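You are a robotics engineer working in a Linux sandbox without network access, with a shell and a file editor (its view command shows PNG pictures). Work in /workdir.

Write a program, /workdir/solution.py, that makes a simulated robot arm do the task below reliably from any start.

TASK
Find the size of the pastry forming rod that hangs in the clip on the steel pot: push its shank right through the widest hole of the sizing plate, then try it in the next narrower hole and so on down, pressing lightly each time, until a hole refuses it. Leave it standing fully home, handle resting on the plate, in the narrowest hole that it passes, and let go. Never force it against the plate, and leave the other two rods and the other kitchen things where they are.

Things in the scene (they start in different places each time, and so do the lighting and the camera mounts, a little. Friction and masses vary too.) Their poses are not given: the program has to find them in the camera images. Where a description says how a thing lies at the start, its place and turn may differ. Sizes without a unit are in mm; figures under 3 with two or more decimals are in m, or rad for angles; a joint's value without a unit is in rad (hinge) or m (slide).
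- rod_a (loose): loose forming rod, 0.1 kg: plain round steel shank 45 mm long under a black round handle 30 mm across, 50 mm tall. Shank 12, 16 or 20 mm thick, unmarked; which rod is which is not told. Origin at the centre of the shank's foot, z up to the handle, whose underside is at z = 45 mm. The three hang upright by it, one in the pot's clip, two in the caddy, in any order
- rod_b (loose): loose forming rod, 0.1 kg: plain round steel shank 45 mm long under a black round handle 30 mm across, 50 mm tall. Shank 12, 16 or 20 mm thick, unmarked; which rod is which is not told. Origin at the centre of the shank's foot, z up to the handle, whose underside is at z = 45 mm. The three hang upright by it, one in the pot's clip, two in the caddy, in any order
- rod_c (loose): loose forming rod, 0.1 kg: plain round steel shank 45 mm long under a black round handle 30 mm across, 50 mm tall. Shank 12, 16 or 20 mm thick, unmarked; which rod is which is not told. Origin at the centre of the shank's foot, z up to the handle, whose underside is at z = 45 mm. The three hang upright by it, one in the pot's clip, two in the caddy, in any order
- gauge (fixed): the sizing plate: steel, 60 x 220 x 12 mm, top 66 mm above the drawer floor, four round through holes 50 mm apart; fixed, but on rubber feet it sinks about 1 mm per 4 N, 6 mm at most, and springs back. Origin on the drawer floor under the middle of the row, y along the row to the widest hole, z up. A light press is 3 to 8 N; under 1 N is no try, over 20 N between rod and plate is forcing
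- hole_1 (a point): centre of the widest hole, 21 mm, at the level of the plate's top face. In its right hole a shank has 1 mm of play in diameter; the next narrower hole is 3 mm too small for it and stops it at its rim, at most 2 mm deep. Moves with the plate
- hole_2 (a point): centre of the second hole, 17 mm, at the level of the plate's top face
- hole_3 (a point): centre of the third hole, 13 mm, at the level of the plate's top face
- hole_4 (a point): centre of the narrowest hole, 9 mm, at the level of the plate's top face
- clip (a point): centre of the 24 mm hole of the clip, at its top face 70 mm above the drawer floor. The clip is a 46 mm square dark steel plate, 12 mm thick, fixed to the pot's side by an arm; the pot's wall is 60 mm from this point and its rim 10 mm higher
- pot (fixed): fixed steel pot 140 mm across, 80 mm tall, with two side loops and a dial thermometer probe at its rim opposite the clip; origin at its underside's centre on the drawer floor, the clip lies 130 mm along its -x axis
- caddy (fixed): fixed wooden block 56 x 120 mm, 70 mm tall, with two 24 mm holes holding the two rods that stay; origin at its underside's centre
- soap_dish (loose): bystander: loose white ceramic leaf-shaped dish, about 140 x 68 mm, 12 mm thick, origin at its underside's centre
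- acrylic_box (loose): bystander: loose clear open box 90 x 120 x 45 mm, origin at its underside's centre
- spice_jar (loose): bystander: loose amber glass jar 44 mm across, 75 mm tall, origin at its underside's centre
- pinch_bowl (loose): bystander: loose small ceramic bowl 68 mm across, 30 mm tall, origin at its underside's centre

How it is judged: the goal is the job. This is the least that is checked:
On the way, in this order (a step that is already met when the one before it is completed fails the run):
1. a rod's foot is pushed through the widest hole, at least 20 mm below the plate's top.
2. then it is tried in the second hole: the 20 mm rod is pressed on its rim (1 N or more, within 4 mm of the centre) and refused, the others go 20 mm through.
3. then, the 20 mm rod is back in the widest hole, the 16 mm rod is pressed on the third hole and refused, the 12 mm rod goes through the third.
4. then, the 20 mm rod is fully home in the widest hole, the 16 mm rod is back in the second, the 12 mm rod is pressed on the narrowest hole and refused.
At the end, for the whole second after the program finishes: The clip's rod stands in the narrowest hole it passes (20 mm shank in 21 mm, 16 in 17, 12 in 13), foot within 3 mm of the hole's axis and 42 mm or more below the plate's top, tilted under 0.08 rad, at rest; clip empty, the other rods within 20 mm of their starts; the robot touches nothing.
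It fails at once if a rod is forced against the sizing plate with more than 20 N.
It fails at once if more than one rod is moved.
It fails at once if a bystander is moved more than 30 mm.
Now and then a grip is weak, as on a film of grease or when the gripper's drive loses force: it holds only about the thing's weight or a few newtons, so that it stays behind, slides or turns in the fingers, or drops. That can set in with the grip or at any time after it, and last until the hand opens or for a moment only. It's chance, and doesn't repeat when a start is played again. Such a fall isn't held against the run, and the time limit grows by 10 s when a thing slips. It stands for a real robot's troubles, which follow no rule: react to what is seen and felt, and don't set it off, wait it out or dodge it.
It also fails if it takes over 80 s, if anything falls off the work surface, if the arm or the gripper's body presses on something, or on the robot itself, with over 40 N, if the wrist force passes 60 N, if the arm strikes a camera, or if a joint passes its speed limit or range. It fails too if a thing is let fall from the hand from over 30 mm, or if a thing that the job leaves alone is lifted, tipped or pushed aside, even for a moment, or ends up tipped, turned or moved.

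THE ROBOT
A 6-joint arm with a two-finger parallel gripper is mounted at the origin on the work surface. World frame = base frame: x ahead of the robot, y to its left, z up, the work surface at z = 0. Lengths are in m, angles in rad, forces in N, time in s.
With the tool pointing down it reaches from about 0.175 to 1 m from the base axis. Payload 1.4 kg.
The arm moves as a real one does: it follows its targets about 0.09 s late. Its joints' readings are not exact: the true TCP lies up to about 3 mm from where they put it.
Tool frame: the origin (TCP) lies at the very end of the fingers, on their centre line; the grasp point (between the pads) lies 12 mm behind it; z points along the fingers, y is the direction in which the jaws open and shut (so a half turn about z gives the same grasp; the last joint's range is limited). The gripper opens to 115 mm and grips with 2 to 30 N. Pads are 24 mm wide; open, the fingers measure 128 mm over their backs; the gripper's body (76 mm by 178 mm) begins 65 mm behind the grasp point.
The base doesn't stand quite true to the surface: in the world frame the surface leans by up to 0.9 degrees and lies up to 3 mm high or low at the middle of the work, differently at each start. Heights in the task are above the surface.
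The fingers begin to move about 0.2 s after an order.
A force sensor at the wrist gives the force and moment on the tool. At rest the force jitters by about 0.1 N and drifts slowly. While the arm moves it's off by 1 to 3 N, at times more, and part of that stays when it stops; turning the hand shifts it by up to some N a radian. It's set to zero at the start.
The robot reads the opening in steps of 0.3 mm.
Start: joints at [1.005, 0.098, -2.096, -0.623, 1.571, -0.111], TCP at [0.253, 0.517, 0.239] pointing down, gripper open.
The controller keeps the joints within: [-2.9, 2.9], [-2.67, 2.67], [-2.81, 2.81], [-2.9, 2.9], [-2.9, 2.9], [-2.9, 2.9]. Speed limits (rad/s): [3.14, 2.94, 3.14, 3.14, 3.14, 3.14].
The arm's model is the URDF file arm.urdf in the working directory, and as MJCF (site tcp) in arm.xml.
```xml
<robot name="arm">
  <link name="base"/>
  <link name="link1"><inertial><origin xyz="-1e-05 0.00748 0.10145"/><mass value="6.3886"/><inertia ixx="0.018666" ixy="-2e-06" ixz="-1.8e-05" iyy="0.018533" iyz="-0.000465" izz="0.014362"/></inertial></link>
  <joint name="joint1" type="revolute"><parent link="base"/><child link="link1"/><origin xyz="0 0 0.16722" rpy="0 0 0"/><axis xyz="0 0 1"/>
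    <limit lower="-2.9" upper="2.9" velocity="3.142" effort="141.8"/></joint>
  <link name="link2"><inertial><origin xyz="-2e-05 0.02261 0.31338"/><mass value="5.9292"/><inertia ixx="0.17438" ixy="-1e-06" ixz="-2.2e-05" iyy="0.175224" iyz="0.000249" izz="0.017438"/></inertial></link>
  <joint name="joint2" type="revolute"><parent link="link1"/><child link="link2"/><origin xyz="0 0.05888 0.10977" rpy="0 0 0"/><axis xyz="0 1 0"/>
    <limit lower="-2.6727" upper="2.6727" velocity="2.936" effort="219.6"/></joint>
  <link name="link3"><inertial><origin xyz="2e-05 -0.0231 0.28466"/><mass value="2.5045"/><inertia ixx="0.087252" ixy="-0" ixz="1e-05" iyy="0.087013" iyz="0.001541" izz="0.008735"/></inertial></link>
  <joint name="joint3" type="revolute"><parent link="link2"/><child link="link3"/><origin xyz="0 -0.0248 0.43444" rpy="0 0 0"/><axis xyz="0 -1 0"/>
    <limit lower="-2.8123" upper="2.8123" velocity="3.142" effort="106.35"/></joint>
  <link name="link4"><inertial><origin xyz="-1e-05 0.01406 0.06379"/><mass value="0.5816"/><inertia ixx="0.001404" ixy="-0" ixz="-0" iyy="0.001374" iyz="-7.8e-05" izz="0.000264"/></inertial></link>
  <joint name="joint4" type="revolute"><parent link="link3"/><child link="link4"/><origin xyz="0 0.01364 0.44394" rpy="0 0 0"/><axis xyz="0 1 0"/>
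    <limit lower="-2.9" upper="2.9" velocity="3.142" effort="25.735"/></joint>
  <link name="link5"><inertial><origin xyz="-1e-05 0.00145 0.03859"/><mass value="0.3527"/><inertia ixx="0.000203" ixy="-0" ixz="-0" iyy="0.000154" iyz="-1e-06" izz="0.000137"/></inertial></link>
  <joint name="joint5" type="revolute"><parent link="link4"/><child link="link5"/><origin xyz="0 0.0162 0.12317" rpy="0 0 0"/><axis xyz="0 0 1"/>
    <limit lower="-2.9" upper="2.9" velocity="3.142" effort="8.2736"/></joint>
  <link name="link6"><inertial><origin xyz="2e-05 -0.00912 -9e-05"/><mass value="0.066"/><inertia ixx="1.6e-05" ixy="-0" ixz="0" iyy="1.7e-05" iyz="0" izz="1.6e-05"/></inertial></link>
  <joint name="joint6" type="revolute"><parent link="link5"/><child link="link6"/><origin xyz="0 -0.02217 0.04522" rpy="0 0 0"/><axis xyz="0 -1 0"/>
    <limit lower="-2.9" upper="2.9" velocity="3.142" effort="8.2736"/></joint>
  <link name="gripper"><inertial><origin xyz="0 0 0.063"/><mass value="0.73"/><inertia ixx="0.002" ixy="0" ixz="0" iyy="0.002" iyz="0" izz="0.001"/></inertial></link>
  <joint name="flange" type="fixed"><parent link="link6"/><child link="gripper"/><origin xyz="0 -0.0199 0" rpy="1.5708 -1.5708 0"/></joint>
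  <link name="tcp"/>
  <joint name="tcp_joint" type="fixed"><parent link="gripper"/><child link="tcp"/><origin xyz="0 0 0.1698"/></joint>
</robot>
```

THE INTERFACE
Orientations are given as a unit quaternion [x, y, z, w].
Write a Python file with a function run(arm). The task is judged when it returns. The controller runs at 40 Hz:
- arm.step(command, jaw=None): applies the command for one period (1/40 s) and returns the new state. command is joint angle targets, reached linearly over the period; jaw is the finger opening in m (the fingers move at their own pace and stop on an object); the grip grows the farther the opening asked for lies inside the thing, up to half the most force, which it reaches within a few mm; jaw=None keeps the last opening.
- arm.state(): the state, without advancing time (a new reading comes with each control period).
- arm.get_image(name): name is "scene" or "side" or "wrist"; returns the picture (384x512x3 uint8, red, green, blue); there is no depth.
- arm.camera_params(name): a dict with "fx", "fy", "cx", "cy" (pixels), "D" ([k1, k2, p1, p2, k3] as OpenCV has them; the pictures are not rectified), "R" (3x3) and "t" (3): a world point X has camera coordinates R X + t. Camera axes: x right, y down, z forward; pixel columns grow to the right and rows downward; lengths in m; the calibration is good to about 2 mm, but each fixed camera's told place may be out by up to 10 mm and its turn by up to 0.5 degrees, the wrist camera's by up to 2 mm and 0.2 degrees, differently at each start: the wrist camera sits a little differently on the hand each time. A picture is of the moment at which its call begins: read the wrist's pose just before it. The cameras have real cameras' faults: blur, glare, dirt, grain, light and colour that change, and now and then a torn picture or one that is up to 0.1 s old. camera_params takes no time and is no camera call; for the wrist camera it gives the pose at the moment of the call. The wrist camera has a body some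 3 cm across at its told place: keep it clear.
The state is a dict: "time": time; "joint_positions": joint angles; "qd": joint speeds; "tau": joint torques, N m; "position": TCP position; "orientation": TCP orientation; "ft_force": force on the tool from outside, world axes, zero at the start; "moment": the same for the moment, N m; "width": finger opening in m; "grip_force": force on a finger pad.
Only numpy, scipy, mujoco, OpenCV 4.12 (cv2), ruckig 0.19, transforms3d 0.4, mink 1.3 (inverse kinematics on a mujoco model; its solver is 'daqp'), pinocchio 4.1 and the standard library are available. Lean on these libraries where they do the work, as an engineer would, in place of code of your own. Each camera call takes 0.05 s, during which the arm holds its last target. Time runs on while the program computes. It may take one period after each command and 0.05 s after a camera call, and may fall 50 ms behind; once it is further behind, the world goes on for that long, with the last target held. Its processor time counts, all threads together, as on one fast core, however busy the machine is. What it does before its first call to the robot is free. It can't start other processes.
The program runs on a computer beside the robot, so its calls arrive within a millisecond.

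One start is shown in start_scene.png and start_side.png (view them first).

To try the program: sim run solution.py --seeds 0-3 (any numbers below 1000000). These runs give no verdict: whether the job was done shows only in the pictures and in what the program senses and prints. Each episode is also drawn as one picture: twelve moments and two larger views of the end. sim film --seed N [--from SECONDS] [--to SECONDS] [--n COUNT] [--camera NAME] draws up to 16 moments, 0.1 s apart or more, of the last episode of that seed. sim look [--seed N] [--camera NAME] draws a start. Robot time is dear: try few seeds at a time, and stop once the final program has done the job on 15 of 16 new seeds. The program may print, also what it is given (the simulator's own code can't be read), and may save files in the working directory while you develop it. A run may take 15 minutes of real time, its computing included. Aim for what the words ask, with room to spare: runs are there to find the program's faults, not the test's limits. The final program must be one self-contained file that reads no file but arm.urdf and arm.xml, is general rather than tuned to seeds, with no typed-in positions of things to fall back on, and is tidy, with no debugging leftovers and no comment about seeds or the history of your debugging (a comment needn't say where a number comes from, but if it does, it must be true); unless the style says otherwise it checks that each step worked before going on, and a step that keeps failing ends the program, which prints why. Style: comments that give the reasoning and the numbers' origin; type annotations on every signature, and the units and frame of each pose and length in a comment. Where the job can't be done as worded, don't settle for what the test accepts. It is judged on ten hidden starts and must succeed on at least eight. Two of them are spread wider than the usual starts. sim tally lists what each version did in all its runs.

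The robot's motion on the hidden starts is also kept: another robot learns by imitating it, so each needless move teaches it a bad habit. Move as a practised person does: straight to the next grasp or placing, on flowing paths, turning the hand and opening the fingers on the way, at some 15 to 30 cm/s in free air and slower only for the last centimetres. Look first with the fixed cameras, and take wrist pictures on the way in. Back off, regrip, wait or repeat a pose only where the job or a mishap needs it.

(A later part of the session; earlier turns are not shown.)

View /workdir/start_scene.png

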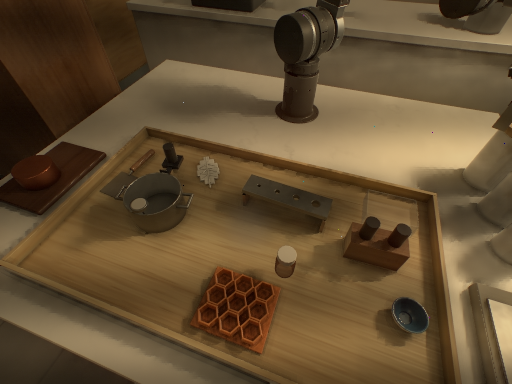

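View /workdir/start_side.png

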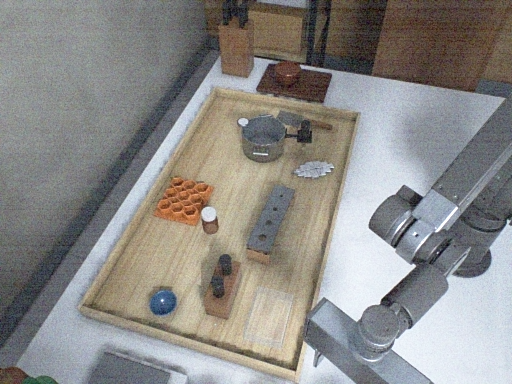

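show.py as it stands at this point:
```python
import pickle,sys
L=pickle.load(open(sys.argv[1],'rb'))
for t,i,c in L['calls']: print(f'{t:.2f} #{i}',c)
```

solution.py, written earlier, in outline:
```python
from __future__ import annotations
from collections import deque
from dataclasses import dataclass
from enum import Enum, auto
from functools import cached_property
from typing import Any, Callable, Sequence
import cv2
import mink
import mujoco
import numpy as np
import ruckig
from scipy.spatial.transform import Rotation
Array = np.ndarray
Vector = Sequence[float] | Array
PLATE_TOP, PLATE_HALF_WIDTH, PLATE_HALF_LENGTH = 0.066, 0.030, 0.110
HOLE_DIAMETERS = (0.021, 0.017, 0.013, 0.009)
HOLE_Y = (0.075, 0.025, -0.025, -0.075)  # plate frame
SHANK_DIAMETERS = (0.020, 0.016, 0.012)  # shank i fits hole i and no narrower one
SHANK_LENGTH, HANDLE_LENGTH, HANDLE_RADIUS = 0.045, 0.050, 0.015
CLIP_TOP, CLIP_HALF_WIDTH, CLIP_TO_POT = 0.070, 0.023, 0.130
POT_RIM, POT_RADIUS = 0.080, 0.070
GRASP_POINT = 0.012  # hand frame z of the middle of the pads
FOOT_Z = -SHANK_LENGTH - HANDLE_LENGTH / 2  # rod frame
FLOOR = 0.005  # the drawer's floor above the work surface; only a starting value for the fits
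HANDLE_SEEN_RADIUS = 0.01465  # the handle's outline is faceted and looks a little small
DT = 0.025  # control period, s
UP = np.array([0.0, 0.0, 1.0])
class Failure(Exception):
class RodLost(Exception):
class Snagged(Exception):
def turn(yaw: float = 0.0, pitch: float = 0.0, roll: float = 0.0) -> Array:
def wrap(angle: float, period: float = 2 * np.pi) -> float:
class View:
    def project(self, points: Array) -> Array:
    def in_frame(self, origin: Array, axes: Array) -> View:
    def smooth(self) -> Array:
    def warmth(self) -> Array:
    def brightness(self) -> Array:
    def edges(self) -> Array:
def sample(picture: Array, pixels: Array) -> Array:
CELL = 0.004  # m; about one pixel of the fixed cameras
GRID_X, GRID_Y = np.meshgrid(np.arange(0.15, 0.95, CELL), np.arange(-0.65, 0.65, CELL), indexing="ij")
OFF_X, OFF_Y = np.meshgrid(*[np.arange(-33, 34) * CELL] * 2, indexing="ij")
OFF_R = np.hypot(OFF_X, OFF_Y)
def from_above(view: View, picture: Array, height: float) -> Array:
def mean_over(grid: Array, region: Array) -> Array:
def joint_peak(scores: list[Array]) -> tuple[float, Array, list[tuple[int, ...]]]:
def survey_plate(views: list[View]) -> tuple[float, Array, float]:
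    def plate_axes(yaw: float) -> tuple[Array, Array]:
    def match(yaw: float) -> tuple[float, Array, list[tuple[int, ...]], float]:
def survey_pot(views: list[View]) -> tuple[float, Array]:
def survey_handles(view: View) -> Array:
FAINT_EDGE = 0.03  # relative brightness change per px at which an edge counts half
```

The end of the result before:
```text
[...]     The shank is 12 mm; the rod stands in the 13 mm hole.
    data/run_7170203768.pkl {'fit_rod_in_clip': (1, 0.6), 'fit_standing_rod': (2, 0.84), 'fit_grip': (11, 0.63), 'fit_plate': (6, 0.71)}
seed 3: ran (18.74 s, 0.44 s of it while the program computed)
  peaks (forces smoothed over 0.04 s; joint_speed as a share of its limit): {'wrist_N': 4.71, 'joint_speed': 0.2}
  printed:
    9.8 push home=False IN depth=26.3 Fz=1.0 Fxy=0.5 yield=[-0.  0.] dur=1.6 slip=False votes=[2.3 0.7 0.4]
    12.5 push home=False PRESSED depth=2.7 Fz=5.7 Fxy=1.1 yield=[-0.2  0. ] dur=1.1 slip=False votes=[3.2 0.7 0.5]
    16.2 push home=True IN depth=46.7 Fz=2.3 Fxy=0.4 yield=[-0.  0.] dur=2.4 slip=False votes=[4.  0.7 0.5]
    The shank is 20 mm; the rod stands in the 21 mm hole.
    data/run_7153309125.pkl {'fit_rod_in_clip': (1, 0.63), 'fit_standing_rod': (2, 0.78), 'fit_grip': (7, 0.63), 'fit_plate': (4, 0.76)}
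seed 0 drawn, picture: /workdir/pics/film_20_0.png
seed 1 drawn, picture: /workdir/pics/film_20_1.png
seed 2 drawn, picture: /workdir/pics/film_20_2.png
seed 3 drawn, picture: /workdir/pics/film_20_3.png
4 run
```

```bash
cd /workdir; python3 show.py data/run_7176063622.pkl; cat > v.py <<'E'
import pickle,sys,re
from solution import *
L=pickle.load(open(sys.argv[1],'rb'));rows=[]
for t,i,c in L['calls']:
    if c.startswith('fit_plate'):
        p=np.array(c.split('[')[1].split(']')[0].split(),float)/1e3;n,s,cam,im=L['shots'][i];v=View(im,cam)
        k=2;a=cv2.resize(im,None,fx=k,fy=k,interpolation=cv2.INTER_CUBIC)
        o=np.concatenate([HOLE_RIMS,PLATE_ENDS]+[side((s,0,0),.03,.11,30) for s in(1,-1)])
        for q in v.project(placed(o,p[:3],turn(*p[3:]))[:,0]): cv2.circle(a,((q+.5)*k-.5).round().astype(int),1,(0,160,0),-1)
        rows.append(a[220:540])
rows=rows[:8]+[rows[0]*0]*(len(rows[:8])%2)
cv2.imwrite('pics/a.png',np.vstack([np.hstack(rows[i:i+2]) for i in range(0,len(rows),2)])[...,::-1])
E
python3 v.py data/run_7176063622.pkl
```

View /workdir/pics/a.png

```text
0.00 #1 survey_plate 1.15 [470. 136.] -0.37
3.82 #2 fit_rod_in_clip [ 518.3 -226.7   73.2] d=[ 2.3 -6.7 -1.8] q=0.66
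4.79 #3 fit_standing_rod [ 518.3 -226.5   74.1] d=[-0.   0.3  0.9] q=0.83
5.97 #4 fit_grip [-0.6 -1.5  8.4 13.4  2.6] foot [ -1.6  -1.4 -61.6] q=0.73 [18. 86. 60.]
7.97 #5 fit_grip [-0.3 -1.5  8.8  5.5  2.1] foot [ -0.7  -1.4 -61.2] q=0.69 [33. 56.  2.]
7.97 #5 fit_plate [ 478.2  131.5   75.9 -379.6   -1.7    0.7] q=0.73 wide=True
8.64 #6 fit_grip [-0.2 -1.5  8.9  5.1  2.3] foot [ -0.5  -1.4 -61.1] q=0.65 [64. 87.  0.]
8.64 #6 fit_plate [ 478.2  131.4   76.1 -381.9   -2.1    1.1] q=0.72 wide=False
10.27 #6 push home=False IN depth=26.4 Fz=0.9 Fxy=0.1 yield=[0. 0.] dur=1.6 slip=False votes=[1.1 2.3 0.6]
10.79 #7 fit_grip [-0.4 -1.5  8.7  7.3  2.7] foot [ -0.9  -1.3 -61.3] q=0.68 [50. 88.  0.]
11.84 #8 fit_grip [-0.3 -1.5  8.9  6.5  3.8] foot [ -0.7  -1.2 -61.1] q=0.68 [53. 81.  0.]
11.84 #8 fit_plate [ 478.   131.5   76.6 -378.2   -3.     1.8] q=0.70 wide=False
13.07 #8 push home=False PRESSED depth=4.3 Fz=5.9 Fxy=1.0 yield=[-0.1 -0. ] dur=1.2 slip=False votes=[1.7 3.1 0.6]
13.47 #9 fit_grip [-0.1 -1.5  8.8  2.   5. ] foot [ -0.2  -1.1 -61.2] q=0.65 [54. 66.  0.]
14.09 #10 fit_grip [-0.3 -1.5  8.8  5.4  5.2] foot [ -0.7  -1.1 -61.2] q=0.72 [54. 78.  0.]
14.09 #10 fit_plate [ 478.   131.6   76.7 -379.3   -2.6    0.9] q=0.59 wide=False
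15.34 #10 push home=False PRESSED depth=4.6 Fz=5.9 Fxy=1.1 yield=[-0.2 -0. ] dur=1.2 slip=False votes=[2.2 3.9 0.6]
15.74 #11 fit_grip [-0.3 -1.5  8.7  6.5  5.1] foot [ -0.8  -1.1 -61.3] q=0.67 [58. 78.  0.]
16.32 #12 fit_grip [-0.3 -1.5  8.8  5.6  4.8] foot [ -0.7  -1.2 -61.2] q=0.66 [61. 80.  0.]
16.32 #12 fit_plate [ 478.   131.6   76.6 -379.2   -3.5    2. ] q=0.55 wide=False
17.57 #12 push home=False PRESSED depth=4.3 Fz=5.6 Fxy=0.9 yield=[-0.1 -0. ] dur=1.2 slip=False votes=[2.8 4.7 0.6]
17.97 #13 fit_grip [-0.3 -1.5  8.7  6.   5. ] foot [ -0.7  -1.1 -61.3] q=0.67 [53. 80.  0.]
18.59 #14 fit_grip [-0.3 -1.5  8.8  6.3  4.7] foot [ -0.7  -1.2 -61.2] q=0.66 [54. 75.  0.]
18.59 #14 fit_plate [ 478.   131.6   76.8 -379.    -3.8    2. ] q=0.62 wide=False
20.22 #14 push home=False IN depth=26.2 Fz=0.5 Fxy=1.1 yield=[0. 0.] dur=1.6 slip=False votes=[3.4 5.4 0.6]
20.77 #15 fit_grip [-0.3 -1.5  8.7  5.6  4.6] foot [ -0.7  -1.2 -61.3] q=0.69 [53. 76.  0.]
21.84 #16 fit_grip [-0.4 -1.5  8.8  9.6  5. ] foot [ -1.1  -1.2 -61.2] q=0.69 [28. 62.  2.]
21.84 #16 fit_plate [ 477.2  131.5   76.3 -380.3   -2.7    6.6] q=0.70 wide=False
23.07 #16 push home=False PRESSED depth=4.0 Fz=5.9 Fxy=1.0 yield=[-0.1 -0. ] dur=1.2 slip=False votes=[3.4 5.4 0.6]
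23.44 #17 fit_grip [-0.4 -1.5  8.8  8.4  4.3] foot [ -1.   -1.2 -61.2] q=0.70 [54. 69.  0.]
24.34 #18 fit_grip [-0.1 -1.5  8.9  1.9  4.7] foot [ -0.2  -1.2 -61.1] q=0.65 [56. 72.  0.]
24.34 #18 fit_plate [ 478.1  131.6   76.9 -382.9   -3.2    5.6] q=0.47 wide=False
26.87 #18 push home=True IN depth=48.6 Fz=2.6 Fxy=1.7 yield=[-0.5  0. ] dur=2.5 slip=False votes=[3.4 5.4 0.6]
28.07 #19 fit_standing_rod [487.5 154.   75.3] d=[ 0.1 -0.8 -1.7] q=0.89
```

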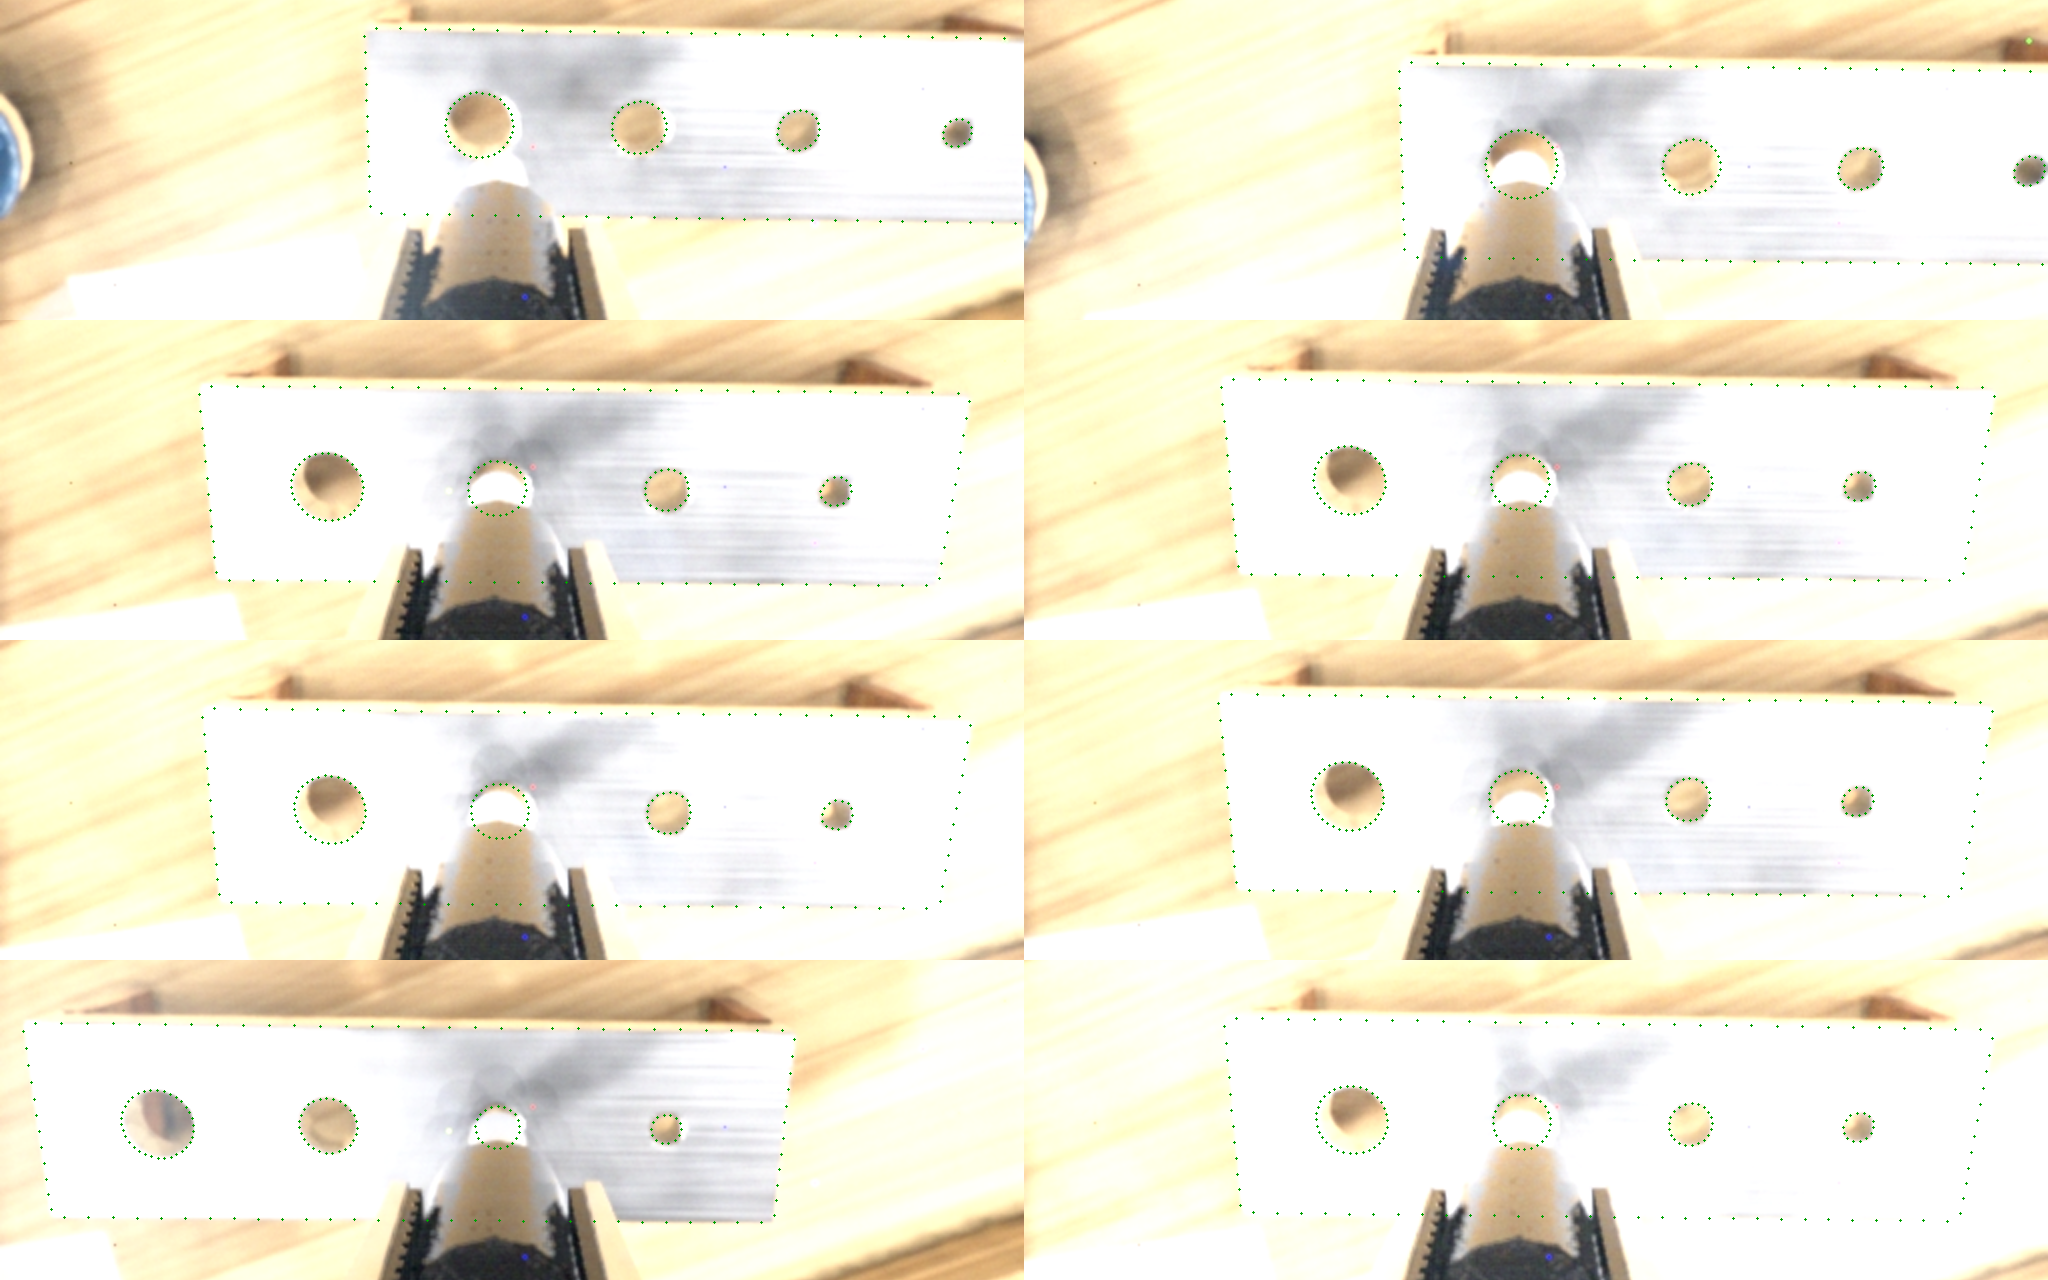

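```bash
cd /workdir; cat > v2.py <<'E'
import pickle,sys,re,glob
from solution import *
np.set_printoptions(precision=2,suppress=True,linewidth=200)
def arr(c): return np.array(c.split('[')[1].split(']')[0].split(),float)/1e3
for f in sorted(glob.glob('data/run_*')):
    L=pickle.load(open(f,'rb'));C=L['calls']
    home=[c for _,_,c in C if c.startswith('push home=True')]
    if not home or any('slip=True' in c for _,_,c in C): continue
    sh=int(np.argmax(np.array(home[-1].split('votes=[')[1][:-1].split(),float)))
    T=[t for t,_,c in C if c.startswith('push home=True')][-1]
    S=[s for _,_,s in L['steps'] if T-.6<s['time']<=T+.01];F=np.array([s['ft_force'][2] for s in S]);F-=np.median(F[:16])
    zt=S[-1]['position'][2]+F[-1]/4000   # TCP height at handle touch
    ts,i,c=[x for x in C if x[2].startswith('fit_plate')][-1];P=Plate(arr(c));print(f,'shank',sh,'plate tilt',P.params[4:]*1e3)
    res=[]
    for t,i,c in C:
        if not c.startswith('fit_grip'): continue
        n,s,cam,im=L['shots'][i];v=View(im,cam);hv=v.in_frame(s['position'],Rotation.from_quat(s['orientation']).as_matrix()*(1,-1,-1));M=EdgeMatcher(hv,v.edges());g=arr(c);row=[]
        for sg,sp in((1e-6,.02),(.0003,.004),(.001,.001)):
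            def m(p):
                A=turn(0,*p[3:5]);return np.concatenate([placed(HANDLE_TOP,p[:3],A,p[5]),placed(HANDLE_BASE,p[:3],A,p[6]),placed(FEET[sh],p[:3],A)])
            p=M.refine(m,np.r_[g[:3],0,g[4],0,0],(.003,.002,.003,sp,.003,sg,1e-6)).params
            row+=[(P.hole(sh)[2]-(zt+p[2]-.025))*1e3,p[3]*1e3,p[5]*1e3]
        res.append(row)
    print(np.mean(res,0),np.std(res,0)[::3], 'mean img',im.mean().round())
E
python3 v2.py
```

```text
data/run_7153309125.pkl shank 0 plate tilt [-0.4 -3.2]
[ 1.02 -7.5   0.    0.54 -2.92 -0.05  0.05 -0.19 -0.14] [0.23 0.09 0.21] mean img 122.0
data/run_7168698189.pkl shank 2 plate tilt [3.5 0.4]
[ 1.29 12.12 -0.    2.35  3.23  0.1   3.01  0.18  0.26] [0.27 0.13 0.3 ] mean img 94.0
data/run_7170203768.pkl shank 2 plate tilt [3.8 1.4]
[0.98 8.47 0.   2.35 2.15 0.22 2.93 0.11 0.34] [0.14 0.22 0.25] mean img 191.0
data/run_7176063622.pkl shank 1 plate tilt [-3.2  5.6]
[ 3.14  5.87  0.    4.47  0.85  0.19  4.82 -0.    0.26] [0.12 0.43 0.59] mean img 235.0
```

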